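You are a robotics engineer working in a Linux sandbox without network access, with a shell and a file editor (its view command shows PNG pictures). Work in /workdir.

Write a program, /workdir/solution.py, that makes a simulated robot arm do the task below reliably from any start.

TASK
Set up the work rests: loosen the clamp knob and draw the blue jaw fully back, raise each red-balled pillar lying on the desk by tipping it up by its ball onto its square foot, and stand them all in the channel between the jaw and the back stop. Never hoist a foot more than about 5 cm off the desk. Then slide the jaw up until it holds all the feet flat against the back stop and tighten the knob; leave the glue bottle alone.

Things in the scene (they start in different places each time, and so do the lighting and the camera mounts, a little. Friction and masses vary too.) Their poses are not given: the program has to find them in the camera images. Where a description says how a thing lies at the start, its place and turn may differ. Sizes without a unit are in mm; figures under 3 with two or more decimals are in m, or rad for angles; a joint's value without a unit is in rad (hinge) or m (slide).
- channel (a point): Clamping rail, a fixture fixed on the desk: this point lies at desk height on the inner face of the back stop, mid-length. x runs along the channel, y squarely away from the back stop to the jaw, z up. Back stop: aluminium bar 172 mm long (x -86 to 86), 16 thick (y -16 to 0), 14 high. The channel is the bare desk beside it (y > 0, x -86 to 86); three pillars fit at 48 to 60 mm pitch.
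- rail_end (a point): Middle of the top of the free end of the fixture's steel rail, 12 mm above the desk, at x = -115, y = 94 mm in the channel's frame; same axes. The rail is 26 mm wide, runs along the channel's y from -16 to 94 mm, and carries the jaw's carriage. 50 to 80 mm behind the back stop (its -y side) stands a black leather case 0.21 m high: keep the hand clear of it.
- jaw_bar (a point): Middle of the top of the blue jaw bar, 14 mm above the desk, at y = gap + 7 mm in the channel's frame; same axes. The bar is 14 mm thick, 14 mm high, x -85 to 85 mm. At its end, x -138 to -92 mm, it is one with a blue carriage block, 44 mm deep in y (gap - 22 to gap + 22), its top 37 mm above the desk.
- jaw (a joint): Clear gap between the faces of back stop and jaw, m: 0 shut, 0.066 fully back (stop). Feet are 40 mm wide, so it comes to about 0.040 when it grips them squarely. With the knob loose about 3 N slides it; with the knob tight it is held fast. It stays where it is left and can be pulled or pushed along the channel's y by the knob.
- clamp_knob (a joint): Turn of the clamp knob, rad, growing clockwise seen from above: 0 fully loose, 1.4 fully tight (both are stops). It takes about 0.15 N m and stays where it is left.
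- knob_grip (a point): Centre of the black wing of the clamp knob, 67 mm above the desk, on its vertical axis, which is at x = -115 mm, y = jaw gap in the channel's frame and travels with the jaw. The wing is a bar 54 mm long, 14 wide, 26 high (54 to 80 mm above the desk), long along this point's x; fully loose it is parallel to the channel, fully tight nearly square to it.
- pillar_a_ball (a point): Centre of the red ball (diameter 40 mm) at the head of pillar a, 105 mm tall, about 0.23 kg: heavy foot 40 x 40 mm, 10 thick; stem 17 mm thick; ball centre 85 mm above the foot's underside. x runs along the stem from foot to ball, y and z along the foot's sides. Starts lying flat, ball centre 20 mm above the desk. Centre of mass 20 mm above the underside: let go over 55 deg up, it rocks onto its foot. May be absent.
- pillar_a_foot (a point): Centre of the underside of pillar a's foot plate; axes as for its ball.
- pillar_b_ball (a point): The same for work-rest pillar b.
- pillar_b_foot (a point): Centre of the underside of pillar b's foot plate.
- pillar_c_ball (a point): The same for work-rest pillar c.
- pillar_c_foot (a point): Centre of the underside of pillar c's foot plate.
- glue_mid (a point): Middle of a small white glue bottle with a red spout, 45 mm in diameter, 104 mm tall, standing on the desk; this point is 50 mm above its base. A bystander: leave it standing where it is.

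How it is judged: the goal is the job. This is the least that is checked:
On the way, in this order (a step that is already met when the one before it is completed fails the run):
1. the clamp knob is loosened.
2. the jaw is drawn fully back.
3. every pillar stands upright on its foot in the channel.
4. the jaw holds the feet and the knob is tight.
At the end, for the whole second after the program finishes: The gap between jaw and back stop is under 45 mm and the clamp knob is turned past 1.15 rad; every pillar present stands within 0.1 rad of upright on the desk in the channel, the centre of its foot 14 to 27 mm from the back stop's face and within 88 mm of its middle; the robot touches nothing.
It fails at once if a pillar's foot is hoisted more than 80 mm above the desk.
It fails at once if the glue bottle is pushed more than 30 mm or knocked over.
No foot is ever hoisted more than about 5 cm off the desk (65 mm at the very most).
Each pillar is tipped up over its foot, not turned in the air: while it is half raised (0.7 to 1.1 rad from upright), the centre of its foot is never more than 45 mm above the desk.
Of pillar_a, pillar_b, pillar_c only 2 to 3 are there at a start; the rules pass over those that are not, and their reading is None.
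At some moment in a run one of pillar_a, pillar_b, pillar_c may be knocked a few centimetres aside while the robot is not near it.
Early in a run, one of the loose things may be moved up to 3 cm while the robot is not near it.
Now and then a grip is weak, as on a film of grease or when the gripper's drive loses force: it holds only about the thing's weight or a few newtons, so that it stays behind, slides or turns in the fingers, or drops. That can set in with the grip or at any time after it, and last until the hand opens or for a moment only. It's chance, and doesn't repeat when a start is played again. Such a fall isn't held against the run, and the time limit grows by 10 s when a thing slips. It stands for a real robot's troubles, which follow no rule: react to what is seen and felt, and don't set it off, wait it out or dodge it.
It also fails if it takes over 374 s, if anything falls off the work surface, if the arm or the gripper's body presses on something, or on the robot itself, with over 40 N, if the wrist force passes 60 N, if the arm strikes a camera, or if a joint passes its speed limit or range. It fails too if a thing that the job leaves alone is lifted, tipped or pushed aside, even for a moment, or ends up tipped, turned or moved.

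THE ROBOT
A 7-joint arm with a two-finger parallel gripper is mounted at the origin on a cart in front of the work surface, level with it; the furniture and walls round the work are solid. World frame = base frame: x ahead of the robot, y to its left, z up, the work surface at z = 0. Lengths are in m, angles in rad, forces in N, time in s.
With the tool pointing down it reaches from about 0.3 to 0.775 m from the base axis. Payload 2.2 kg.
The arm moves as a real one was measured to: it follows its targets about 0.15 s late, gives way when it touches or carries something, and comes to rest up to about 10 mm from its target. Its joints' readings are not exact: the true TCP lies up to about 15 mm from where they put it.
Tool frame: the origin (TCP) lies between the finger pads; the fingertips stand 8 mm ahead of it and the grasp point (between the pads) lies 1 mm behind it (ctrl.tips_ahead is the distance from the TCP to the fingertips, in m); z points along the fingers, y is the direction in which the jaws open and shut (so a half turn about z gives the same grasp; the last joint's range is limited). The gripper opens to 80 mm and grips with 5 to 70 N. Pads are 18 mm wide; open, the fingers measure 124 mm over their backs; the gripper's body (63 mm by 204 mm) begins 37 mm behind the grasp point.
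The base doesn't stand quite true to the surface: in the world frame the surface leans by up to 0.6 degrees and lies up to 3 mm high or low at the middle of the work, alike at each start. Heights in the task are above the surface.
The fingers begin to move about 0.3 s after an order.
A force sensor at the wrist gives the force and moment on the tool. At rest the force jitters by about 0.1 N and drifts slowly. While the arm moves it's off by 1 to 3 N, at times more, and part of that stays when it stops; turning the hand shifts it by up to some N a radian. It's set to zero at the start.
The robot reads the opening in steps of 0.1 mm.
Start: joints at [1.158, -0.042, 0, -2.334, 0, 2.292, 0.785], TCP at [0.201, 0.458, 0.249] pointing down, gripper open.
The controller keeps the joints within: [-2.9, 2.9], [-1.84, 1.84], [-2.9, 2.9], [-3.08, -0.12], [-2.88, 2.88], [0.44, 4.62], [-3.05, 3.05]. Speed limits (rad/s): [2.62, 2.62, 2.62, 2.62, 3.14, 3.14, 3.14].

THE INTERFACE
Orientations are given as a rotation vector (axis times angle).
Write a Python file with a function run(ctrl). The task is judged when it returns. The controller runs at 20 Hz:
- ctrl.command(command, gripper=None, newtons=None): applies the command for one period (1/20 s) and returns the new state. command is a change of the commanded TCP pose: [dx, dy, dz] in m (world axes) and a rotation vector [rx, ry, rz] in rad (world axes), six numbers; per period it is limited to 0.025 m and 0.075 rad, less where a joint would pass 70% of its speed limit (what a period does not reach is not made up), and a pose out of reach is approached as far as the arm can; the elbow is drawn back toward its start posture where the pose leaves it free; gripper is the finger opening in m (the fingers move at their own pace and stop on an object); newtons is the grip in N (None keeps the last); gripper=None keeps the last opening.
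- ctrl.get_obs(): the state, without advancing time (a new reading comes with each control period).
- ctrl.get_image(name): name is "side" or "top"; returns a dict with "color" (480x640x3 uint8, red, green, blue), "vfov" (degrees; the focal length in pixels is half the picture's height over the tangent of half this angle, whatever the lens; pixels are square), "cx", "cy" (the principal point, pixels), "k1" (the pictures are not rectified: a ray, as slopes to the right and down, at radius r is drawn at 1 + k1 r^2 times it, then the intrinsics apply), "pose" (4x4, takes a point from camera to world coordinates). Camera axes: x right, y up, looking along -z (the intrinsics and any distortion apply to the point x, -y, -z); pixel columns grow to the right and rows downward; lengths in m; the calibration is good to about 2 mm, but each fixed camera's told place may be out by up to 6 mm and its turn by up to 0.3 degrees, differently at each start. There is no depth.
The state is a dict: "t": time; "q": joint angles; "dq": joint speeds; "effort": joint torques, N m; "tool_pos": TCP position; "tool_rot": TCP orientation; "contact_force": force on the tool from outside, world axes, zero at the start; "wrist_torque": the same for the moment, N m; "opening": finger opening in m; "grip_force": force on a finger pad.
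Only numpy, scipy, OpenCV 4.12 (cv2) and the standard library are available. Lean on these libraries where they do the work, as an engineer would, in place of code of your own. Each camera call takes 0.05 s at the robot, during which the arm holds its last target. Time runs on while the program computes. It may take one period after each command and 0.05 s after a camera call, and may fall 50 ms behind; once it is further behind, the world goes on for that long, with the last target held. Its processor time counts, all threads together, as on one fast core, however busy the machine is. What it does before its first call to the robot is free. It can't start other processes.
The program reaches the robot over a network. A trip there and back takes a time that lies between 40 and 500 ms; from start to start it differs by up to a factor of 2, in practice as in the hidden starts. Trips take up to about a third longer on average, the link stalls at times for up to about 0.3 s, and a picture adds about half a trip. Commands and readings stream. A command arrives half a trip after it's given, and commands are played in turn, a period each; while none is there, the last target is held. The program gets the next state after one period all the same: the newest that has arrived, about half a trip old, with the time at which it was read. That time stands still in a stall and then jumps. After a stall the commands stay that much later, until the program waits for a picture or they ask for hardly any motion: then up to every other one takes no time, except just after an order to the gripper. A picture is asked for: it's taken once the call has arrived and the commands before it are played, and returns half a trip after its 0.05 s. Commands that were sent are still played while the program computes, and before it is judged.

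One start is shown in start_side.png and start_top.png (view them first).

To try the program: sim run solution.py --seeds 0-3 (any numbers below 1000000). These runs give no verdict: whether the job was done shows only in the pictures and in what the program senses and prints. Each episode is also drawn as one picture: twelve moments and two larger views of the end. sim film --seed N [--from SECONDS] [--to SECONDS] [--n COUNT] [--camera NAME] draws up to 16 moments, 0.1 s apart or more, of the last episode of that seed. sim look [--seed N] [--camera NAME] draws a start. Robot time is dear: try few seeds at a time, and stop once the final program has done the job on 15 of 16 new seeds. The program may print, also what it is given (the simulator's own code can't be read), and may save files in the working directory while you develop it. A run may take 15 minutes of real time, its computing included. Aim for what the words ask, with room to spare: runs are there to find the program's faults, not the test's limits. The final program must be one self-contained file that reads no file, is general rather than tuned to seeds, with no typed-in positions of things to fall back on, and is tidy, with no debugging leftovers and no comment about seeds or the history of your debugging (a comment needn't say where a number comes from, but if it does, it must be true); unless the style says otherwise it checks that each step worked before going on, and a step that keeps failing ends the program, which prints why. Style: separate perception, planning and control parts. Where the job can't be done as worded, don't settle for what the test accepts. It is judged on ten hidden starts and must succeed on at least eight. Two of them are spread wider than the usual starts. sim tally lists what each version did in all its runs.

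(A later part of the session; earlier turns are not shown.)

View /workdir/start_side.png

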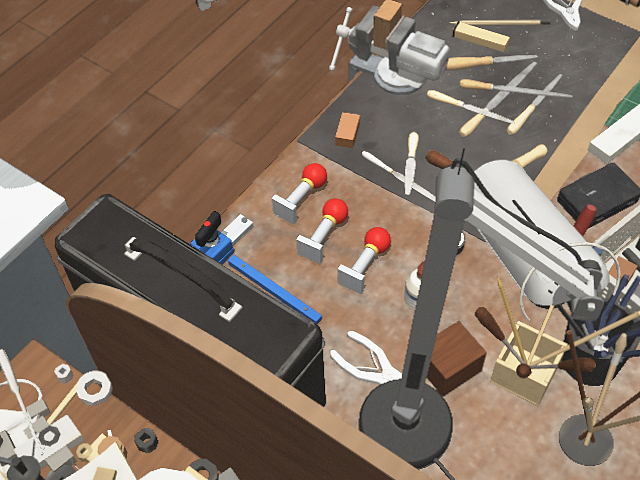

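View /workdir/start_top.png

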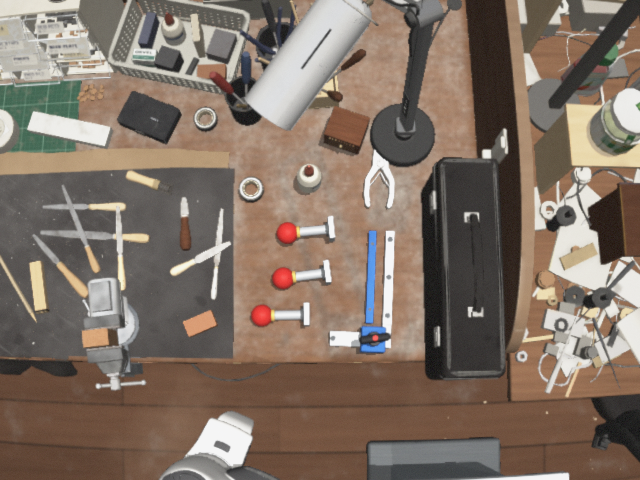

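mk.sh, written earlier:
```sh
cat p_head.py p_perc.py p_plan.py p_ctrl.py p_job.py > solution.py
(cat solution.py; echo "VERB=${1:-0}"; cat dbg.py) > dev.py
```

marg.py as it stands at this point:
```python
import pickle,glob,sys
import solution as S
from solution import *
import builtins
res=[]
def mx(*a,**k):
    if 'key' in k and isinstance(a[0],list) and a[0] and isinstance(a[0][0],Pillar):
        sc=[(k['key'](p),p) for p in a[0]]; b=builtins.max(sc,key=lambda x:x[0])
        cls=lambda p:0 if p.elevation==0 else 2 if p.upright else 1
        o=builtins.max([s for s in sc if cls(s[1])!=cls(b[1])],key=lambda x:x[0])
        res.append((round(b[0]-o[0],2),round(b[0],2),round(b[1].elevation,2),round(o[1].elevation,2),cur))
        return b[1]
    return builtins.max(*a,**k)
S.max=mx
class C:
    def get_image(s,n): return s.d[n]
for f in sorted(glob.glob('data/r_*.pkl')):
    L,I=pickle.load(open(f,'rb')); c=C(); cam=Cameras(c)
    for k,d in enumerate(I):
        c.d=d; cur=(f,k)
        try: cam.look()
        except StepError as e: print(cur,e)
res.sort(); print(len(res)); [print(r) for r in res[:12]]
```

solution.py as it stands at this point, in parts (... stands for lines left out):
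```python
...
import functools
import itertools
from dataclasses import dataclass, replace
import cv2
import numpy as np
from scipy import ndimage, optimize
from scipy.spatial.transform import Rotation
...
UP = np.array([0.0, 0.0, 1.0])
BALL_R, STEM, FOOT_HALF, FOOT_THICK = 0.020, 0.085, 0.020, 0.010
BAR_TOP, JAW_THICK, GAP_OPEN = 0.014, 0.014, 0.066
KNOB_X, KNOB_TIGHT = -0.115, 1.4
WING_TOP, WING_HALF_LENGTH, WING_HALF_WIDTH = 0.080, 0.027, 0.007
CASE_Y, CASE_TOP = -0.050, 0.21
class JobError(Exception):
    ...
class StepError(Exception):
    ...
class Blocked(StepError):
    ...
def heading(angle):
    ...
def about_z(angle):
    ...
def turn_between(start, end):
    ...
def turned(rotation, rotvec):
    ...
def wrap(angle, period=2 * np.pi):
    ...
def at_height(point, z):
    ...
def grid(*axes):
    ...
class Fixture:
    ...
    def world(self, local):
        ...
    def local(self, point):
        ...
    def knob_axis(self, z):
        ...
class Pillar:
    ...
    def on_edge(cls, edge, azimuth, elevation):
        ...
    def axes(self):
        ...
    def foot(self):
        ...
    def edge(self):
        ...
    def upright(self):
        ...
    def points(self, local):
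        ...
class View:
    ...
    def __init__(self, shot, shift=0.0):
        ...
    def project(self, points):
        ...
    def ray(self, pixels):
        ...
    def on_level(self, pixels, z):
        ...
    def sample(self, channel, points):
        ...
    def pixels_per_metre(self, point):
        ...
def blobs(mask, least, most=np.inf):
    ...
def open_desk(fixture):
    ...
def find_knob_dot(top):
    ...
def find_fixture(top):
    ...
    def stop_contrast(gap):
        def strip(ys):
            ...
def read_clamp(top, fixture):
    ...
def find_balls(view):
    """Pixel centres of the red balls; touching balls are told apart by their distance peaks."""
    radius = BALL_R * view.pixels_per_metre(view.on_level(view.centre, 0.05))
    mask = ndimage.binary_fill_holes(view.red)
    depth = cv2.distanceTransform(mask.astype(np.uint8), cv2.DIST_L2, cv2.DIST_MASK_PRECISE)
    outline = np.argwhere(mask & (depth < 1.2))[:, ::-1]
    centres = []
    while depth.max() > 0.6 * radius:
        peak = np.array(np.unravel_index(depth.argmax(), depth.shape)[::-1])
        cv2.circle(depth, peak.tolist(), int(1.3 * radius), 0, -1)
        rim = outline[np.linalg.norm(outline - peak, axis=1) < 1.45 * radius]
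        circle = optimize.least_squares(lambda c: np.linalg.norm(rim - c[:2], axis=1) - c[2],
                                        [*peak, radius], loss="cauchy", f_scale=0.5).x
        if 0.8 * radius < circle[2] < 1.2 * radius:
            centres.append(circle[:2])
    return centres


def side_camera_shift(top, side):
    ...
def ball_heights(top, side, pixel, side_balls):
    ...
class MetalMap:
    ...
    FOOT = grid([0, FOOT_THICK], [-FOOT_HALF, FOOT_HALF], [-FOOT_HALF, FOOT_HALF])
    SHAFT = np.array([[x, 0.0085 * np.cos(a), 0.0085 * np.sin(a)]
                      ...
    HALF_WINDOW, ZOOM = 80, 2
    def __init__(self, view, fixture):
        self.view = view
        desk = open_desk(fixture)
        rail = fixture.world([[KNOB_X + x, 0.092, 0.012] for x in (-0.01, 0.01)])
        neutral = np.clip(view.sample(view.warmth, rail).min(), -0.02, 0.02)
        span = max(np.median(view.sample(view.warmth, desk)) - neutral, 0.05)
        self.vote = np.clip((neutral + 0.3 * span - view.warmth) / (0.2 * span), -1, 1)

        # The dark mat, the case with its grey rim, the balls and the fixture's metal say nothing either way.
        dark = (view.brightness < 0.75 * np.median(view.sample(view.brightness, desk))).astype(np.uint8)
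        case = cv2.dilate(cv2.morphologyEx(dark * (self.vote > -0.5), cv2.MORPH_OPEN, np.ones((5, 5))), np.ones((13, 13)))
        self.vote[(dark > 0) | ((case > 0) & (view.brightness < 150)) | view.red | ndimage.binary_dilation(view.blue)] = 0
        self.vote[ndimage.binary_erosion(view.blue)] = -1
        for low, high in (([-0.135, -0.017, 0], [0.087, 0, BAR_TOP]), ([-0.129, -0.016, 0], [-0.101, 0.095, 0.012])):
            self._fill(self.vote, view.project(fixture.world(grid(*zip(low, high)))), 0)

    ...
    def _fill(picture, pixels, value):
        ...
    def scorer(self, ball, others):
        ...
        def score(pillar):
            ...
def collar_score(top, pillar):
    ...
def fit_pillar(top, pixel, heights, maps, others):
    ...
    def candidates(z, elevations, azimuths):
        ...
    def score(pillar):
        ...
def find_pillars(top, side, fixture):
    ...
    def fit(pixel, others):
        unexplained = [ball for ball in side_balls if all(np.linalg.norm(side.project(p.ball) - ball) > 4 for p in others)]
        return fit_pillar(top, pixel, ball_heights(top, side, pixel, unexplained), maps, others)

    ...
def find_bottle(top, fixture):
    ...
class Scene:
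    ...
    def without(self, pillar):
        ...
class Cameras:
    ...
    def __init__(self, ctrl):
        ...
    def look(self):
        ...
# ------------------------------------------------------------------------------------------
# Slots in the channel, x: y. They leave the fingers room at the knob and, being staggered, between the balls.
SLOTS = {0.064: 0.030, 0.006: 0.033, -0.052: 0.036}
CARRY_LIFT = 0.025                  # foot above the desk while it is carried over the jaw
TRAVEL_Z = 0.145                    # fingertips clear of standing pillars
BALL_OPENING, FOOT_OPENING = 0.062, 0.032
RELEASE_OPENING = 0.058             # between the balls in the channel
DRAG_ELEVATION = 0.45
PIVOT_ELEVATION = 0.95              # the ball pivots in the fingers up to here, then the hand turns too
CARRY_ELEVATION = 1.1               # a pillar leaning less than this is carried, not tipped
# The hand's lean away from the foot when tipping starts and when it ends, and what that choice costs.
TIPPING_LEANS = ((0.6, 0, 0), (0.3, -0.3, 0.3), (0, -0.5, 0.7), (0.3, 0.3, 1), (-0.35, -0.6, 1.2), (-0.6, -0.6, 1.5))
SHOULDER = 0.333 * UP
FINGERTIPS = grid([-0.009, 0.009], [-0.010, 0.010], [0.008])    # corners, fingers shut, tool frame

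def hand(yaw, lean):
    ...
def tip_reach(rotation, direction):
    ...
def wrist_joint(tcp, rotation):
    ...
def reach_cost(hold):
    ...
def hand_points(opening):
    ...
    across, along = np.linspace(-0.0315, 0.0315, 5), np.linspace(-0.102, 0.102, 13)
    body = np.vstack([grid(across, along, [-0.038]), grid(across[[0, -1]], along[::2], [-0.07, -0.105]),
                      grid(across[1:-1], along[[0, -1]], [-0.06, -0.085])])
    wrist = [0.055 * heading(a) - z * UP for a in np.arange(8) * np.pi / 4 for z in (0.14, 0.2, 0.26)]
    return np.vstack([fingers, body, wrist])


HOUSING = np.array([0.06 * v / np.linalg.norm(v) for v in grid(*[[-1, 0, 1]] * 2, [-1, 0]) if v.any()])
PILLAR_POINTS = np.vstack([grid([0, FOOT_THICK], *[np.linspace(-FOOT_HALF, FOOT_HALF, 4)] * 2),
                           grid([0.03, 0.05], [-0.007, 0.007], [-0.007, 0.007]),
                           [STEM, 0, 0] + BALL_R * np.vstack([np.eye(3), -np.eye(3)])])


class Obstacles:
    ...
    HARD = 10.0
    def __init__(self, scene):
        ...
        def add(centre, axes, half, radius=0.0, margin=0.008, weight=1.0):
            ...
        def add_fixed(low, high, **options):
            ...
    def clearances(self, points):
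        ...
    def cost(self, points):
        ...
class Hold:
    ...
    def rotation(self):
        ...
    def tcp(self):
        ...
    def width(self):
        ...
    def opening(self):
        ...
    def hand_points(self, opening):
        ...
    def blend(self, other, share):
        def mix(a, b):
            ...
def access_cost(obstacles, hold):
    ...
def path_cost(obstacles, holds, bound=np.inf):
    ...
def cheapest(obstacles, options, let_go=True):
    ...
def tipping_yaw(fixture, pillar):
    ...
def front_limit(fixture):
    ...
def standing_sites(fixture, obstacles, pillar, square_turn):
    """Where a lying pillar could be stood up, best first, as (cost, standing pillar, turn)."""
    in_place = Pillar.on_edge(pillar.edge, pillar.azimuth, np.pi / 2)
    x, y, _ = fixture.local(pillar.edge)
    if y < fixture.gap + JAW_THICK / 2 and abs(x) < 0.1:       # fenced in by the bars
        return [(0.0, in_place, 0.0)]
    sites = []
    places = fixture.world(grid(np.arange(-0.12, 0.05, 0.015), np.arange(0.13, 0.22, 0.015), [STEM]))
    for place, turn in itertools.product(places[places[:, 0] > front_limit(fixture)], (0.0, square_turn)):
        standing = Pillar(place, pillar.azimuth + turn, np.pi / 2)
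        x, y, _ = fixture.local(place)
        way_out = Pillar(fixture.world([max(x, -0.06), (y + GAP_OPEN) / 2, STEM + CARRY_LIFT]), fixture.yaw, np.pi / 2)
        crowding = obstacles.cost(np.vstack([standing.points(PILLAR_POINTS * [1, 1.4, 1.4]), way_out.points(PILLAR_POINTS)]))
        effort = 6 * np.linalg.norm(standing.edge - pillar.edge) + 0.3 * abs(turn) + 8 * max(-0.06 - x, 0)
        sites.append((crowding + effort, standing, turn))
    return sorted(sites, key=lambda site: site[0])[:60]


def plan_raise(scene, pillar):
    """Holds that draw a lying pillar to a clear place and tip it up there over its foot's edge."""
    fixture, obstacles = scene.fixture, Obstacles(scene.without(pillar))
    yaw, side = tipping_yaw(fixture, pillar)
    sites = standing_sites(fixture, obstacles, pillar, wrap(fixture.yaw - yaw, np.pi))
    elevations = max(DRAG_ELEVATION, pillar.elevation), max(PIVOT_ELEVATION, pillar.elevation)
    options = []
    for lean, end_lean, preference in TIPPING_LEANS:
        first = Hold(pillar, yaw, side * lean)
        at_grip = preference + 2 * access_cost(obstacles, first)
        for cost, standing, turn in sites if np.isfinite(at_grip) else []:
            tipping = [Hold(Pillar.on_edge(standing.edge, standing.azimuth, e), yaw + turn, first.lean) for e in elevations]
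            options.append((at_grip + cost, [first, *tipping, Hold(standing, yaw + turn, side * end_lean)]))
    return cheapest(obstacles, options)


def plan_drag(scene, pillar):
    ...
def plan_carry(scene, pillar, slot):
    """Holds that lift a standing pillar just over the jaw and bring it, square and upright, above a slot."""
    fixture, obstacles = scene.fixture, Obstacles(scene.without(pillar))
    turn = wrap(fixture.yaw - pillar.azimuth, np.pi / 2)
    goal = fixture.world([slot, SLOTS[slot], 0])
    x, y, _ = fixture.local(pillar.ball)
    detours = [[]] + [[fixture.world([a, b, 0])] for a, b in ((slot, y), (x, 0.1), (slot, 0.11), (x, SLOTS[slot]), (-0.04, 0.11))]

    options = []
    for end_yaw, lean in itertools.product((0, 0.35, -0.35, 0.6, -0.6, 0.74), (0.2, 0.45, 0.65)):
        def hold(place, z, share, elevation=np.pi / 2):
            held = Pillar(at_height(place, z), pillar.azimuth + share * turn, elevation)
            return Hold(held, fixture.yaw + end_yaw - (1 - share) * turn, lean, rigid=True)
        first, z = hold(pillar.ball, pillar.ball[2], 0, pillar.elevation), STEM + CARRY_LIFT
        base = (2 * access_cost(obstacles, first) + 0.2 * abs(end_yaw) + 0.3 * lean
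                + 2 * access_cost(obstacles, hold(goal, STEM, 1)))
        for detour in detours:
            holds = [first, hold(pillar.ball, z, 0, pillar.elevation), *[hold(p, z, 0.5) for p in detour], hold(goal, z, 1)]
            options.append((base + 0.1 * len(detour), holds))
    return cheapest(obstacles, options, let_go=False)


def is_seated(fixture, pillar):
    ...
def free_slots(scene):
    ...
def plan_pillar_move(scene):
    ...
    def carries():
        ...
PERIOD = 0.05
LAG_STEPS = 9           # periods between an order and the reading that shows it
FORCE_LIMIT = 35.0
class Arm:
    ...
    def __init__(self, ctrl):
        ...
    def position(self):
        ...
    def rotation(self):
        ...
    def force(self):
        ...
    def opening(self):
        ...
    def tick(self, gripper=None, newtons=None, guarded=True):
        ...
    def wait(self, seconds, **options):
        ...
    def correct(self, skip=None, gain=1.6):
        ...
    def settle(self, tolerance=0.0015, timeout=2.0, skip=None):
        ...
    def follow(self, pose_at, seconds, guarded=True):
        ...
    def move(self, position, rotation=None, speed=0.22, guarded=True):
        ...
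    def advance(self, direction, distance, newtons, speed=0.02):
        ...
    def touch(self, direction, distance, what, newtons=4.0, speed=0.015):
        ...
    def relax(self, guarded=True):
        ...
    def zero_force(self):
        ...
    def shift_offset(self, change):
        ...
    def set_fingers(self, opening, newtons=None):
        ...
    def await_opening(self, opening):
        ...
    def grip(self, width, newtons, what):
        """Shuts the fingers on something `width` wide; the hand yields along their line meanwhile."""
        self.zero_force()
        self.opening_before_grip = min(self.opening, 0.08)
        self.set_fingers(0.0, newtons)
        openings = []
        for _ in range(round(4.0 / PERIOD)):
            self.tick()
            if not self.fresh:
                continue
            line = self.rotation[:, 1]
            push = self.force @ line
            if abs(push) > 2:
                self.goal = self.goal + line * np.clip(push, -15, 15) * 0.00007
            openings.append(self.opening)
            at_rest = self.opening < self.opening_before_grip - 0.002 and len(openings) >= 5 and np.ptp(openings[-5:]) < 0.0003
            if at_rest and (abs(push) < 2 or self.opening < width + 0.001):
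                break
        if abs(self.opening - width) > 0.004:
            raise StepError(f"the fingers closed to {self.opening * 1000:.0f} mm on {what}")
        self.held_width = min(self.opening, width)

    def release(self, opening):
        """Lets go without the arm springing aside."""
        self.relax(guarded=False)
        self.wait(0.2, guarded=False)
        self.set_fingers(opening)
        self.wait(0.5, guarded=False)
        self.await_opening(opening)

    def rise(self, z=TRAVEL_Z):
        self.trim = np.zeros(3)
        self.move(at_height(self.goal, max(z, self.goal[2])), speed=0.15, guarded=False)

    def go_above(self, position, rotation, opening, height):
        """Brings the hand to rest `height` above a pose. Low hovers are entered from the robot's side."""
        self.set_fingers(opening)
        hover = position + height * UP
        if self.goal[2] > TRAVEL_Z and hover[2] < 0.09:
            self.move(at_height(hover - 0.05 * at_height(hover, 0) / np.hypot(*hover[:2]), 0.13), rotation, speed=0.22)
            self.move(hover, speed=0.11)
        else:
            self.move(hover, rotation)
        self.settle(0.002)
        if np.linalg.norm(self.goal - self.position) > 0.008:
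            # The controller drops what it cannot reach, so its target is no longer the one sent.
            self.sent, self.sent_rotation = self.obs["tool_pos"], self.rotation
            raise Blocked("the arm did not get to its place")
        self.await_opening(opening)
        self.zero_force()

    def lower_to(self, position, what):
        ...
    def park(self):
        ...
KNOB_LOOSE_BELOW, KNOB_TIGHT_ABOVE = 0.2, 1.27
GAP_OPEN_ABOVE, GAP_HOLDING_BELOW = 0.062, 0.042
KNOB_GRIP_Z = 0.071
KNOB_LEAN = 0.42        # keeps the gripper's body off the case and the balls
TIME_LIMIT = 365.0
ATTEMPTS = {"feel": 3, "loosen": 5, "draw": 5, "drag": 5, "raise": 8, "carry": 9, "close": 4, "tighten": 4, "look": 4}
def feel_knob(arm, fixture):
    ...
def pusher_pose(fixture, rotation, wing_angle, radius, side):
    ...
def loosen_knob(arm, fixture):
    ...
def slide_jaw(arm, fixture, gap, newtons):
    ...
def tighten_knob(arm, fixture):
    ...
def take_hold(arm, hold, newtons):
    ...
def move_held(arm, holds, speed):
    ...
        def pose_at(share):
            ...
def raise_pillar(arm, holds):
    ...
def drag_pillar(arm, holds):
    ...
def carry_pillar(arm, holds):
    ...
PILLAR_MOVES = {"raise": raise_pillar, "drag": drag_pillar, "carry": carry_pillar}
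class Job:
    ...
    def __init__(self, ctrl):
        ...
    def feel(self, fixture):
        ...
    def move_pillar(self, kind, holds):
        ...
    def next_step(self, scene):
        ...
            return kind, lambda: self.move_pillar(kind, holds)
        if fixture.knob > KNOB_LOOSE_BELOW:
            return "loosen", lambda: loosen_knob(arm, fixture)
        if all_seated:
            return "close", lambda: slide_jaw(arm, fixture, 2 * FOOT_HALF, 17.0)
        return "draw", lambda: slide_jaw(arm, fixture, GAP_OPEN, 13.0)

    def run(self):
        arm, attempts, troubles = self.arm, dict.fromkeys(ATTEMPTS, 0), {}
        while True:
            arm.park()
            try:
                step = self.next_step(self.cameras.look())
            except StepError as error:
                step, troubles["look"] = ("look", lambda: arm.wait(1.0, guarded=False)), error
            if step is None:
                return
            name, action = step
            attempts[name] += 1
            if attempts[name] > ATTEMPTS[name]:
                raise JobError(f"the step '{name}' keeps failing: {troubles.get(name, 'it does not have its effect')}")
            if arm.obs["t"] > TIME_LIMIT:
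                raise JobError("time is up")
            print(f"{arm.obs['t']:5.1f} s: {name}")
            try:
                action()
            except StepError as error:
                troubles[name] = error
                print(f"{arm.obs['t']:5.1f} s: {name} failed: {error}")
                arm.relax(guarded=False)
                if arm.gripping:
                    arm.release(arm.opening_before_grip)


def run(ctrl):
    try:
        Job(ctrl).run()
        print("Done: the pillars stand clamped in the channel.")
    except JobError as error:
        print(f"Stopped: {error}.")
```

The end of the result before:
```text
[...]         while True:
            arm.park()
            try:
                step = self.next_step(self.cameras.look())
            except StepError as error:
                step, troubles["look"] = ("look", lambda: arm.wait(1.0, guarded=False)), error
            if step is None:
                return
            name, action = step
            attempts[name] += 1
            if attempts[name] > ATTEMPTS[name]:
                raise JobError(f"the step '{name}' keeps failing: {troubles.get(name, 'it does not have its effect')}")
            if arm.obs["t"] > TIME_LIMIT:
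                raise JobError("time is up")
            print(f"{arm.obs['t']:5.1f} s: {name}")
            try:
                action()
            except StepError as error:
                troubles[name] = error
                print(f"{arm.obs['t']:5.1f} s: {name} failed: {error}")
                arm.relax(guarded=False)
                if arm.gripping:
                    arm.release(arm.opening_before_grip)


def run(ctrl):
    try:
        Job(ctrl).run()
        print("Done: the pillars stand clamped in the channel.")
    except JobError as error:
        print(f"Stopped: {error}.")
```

```bash
cd /workdir; python3 - <<'E'
def sub(s,a,b):
    assert a in s,a
    return s.replace(a,b)
s=open('p_perc.py').read()
s=sub(s,"        circle = optimize","        if len(rim) < radius:\n            continue\n        circle = optimize")
s=sub(s,"        case = cv2.dilate(cv2.morphologyEx(dark * (self.vote > -0.5), cv2.MORPH_OPEN, np.ones((5, 5))), np.ones((13, 13)))\n        self.vote[(dark > 0) | ((case > 0) & (view.brightness < 150)) | view.red",
"        case = cv2.morphologyEx(dark * (self.vote > -0.5), cv2.MORPH_OPEN, np.ones((5, 5)))\n        rim = (cv2.dilate(case, np.ones((13, 13))) > 0) & (view.brightness < 150)\n        self.vote[(dark > 0) | rim | view.red")
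s=sub(s,"        unexplained = [ball for ball in side_balls if all(","        unexplained = [ball for ball in side_balls\n                       if all(")
open('p_perc.py','w').write(s)
s=open('p_plan.py').read()
s=sub(s,"HOUSING = np","# Points on the sides and underside of the wrist joint's housing, and on a pillar along its axes.\nHOUSING = np")
s=sub(s,"        crowding = obstacles.cost(np.vstack([standing.points(PILLAR_POINTS * [1, 1.4, 1.4]), way_out.points(PILLAR_POINTS)]))",
"        with_room = standing.points(PILLAR_POINTS * [1, 1.4, 1.4])\n        crowding = obstacles.cost(np.vstack([with_room, way_out.points(PILLAR_POINTS)]))")
s=sub(s,"yaw + turn, first.lean) for e in elevations]","yaw + turn, first.lean)\n                       for e in elevations]")
s=sub(s,"    detours = [[]] + [[fixture.world([a, b, 0])] for a, b in ((slot, y), (x, 0.1), (slot, 0.11), (x, SLOTS[slot]), (-0.04, 0.11))]",
"    corners = (slot, y), (x, 0.1), (slot, 0.11), (x, SLOTS[slot]), (-0.04, 0.11)\n    detours = [[]] + [[fixture.world([*corner, 0])] for corner in corners]")
s=sub(s,"            holds = [first, hold(pillar.ball, z, 0, pillar.elevation), *[hold","            lifted = hold(pillar.ball, z, 0, pillar.elevation)\n            holds = [first, lifted, *[hold")
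s=sub(s,"DRAG_ELEVATION = 0.45\n","DRAG_ELEVATION = 0.45               # the foot is drawn to its place while the stem rises this far\n")
open('p_plan.py','w').write(s)
s=open('p_ctrl.py').read()
s=sub(s,"def rise(self, z=TRAVEL_Z)","def rise(self, z)")
s=sub(s,"            at_rest = self.opening < self.opening_before_grip - 0.002 and len","            moved = self.opening < self.opening_before_grip - 0.002\n            at_rest = moved and len")
s=sub(s,"            self.move(at_height(hover - 0.05 * at_height(hover, 0) / np.hypot(*hover[:2]), 0.13), rotation, speed=0.22)","            outward = heading(np.arctan2(hover[1], hover[0]))\n            self.move(at_height(hover - 0.05 * outward, 0.13), rotation)")
open('p_ctrl.py','w').write(s)
s=open('p_job.py').read()
s=sub(s,"    def run(self):\n",'    def run(self):\n        """Does the job and returns the scene as last seen."""\n')
s=sub(s,"                step = self.next_step(self.cameras.look())","                scene = self.cameras.look()\n                step = self.next_step(scene)")
s=sub(s,"            if step is None:\n                return\n","            if step is None:\n                return scene\n")
s=s[:s.index("def run(ctrl)")]+'''def run(ctrl):
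    try:
        scene = Job(ctrl).run()
    except JobError as error:
        print(f"Stopped: {error}.")
        return
    fixture = scene.fixture
    feet = ", ".join("({:.0f}, {:.0f})".format(*1000 * fixture.local(p.foot)[:2]) for p in scene.pillars)
    print(f"Done: gap {1000 * fixture.gap:.1f} mm, knob {fixture.knob:.2f} rad, feet at {feet} mm.")
'''
open('p_job.py','w').write(s)
E
sh mk.sh 0; awk 'length>125' solution.py; python3 - <<'E'
from solution import *
import pickle,glob,os
L,I=pickle.load(open(max(glob.glob('data/r_*.pkl'),key=os.path.getmtime),'rb'))
class C:
    def get_image(s,n): return s.d[n]
c=C(); cam=Cameras(c)
for k,d in enumerate(I):
    c.d=d; s=cam.look(); fx=s.fixture
    if k>5: print(k,round(fx.gap*1e3,1),round(fx.knob,2),sorted(((fx.local(p.ball)*1e3).round().tolist(),round(p.elevation,1)) for p in s.pillars),(fx.local(s.bottle)*1e3).round())
E
sim tally | tail -4
```

```text
6 66.0 0.0 [([-59.0, 130.0, 85.0], 1.6), ([62.0, 28.0, 85.0], 1.6), ([130.0, 225.0, 20.0], 0.0)] [178. 194.   0.]
7 66.0 0.01 [([2.0, 33.0, 85.0], 1.6), ([62.0, 28.0, 85.0], 1.6), ([130.0, 225.0, 20.0], 0.0)] [178. 194.   0.]
8 65.9 0.01 [([2.0, 33.0, 85.0], 1.6), ([62.0, 28.0, 85.0], 1.6), ([130.0, 225.0, 20.0], 0.0)] [178. 194.   0.]
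9 66.0 0.01 [([2.0, 33.0, 85.0], 1.6), ([62.0, 28.0, 85.0], 1.6), ([102.0, 194.0, 20.0], 0.0)] [181. 197.   0.]
10 65.8 0.01 [([2.0, 33.0, 85.0], 1.6), ([62.0, 28.0, 85.0], 1.6), ([70.0, 190.0, 20.0], 0.0)] [181. 197.   0.]
11 65.8 0.01 [([2.0, 33.0, 85.0], 1.6), ([49.0, 129.0, 85.0], 1.6), ([62.0, 28.0, 85.0], 1.6)] [181. 197.   0.]
12 65.8 0.01 [([-53.0, 36.0, 85.0], 1.6), ([2.0, 33.0, 85.0], 1.6), ([62.0, 28.0, 85.0], 1.6)] [181. 197.   0.]
13 39.7 -0.01 [([-53.0, 20.0, 85.0], 1.6), ([2.0, 20.0, 85.0], 1.6), ([62.0, 20.0, 85.0], 1.6)] [181. 196.   0.]
14 39.6 1.4 [([-53.0, 20.0, 85.0], 1.6), ([2.0, 20.0, 85.0], 1.6), ([62.0, 20.0, 85.0], 1.6)] [181. 197.   0.]
version 9, dev.py: 1 runs, on seeds 11; peak wrist force 27 N, highest fall 0 mm, largest shift of a thing to be left alone 3 mm
version 10, dev.py: 1 runs, on seeds 11; peak wrist force 28 N, highest fall 0 mm, largest shift of a thing to be left alone 3 mm
version 11, dev.py: 1 runs, on seeds 11; peak wrist force 27 N, highest fall 0 mm, largest shift of a thing to be left alone 7 mm
The program as it stands hasn't run.
```

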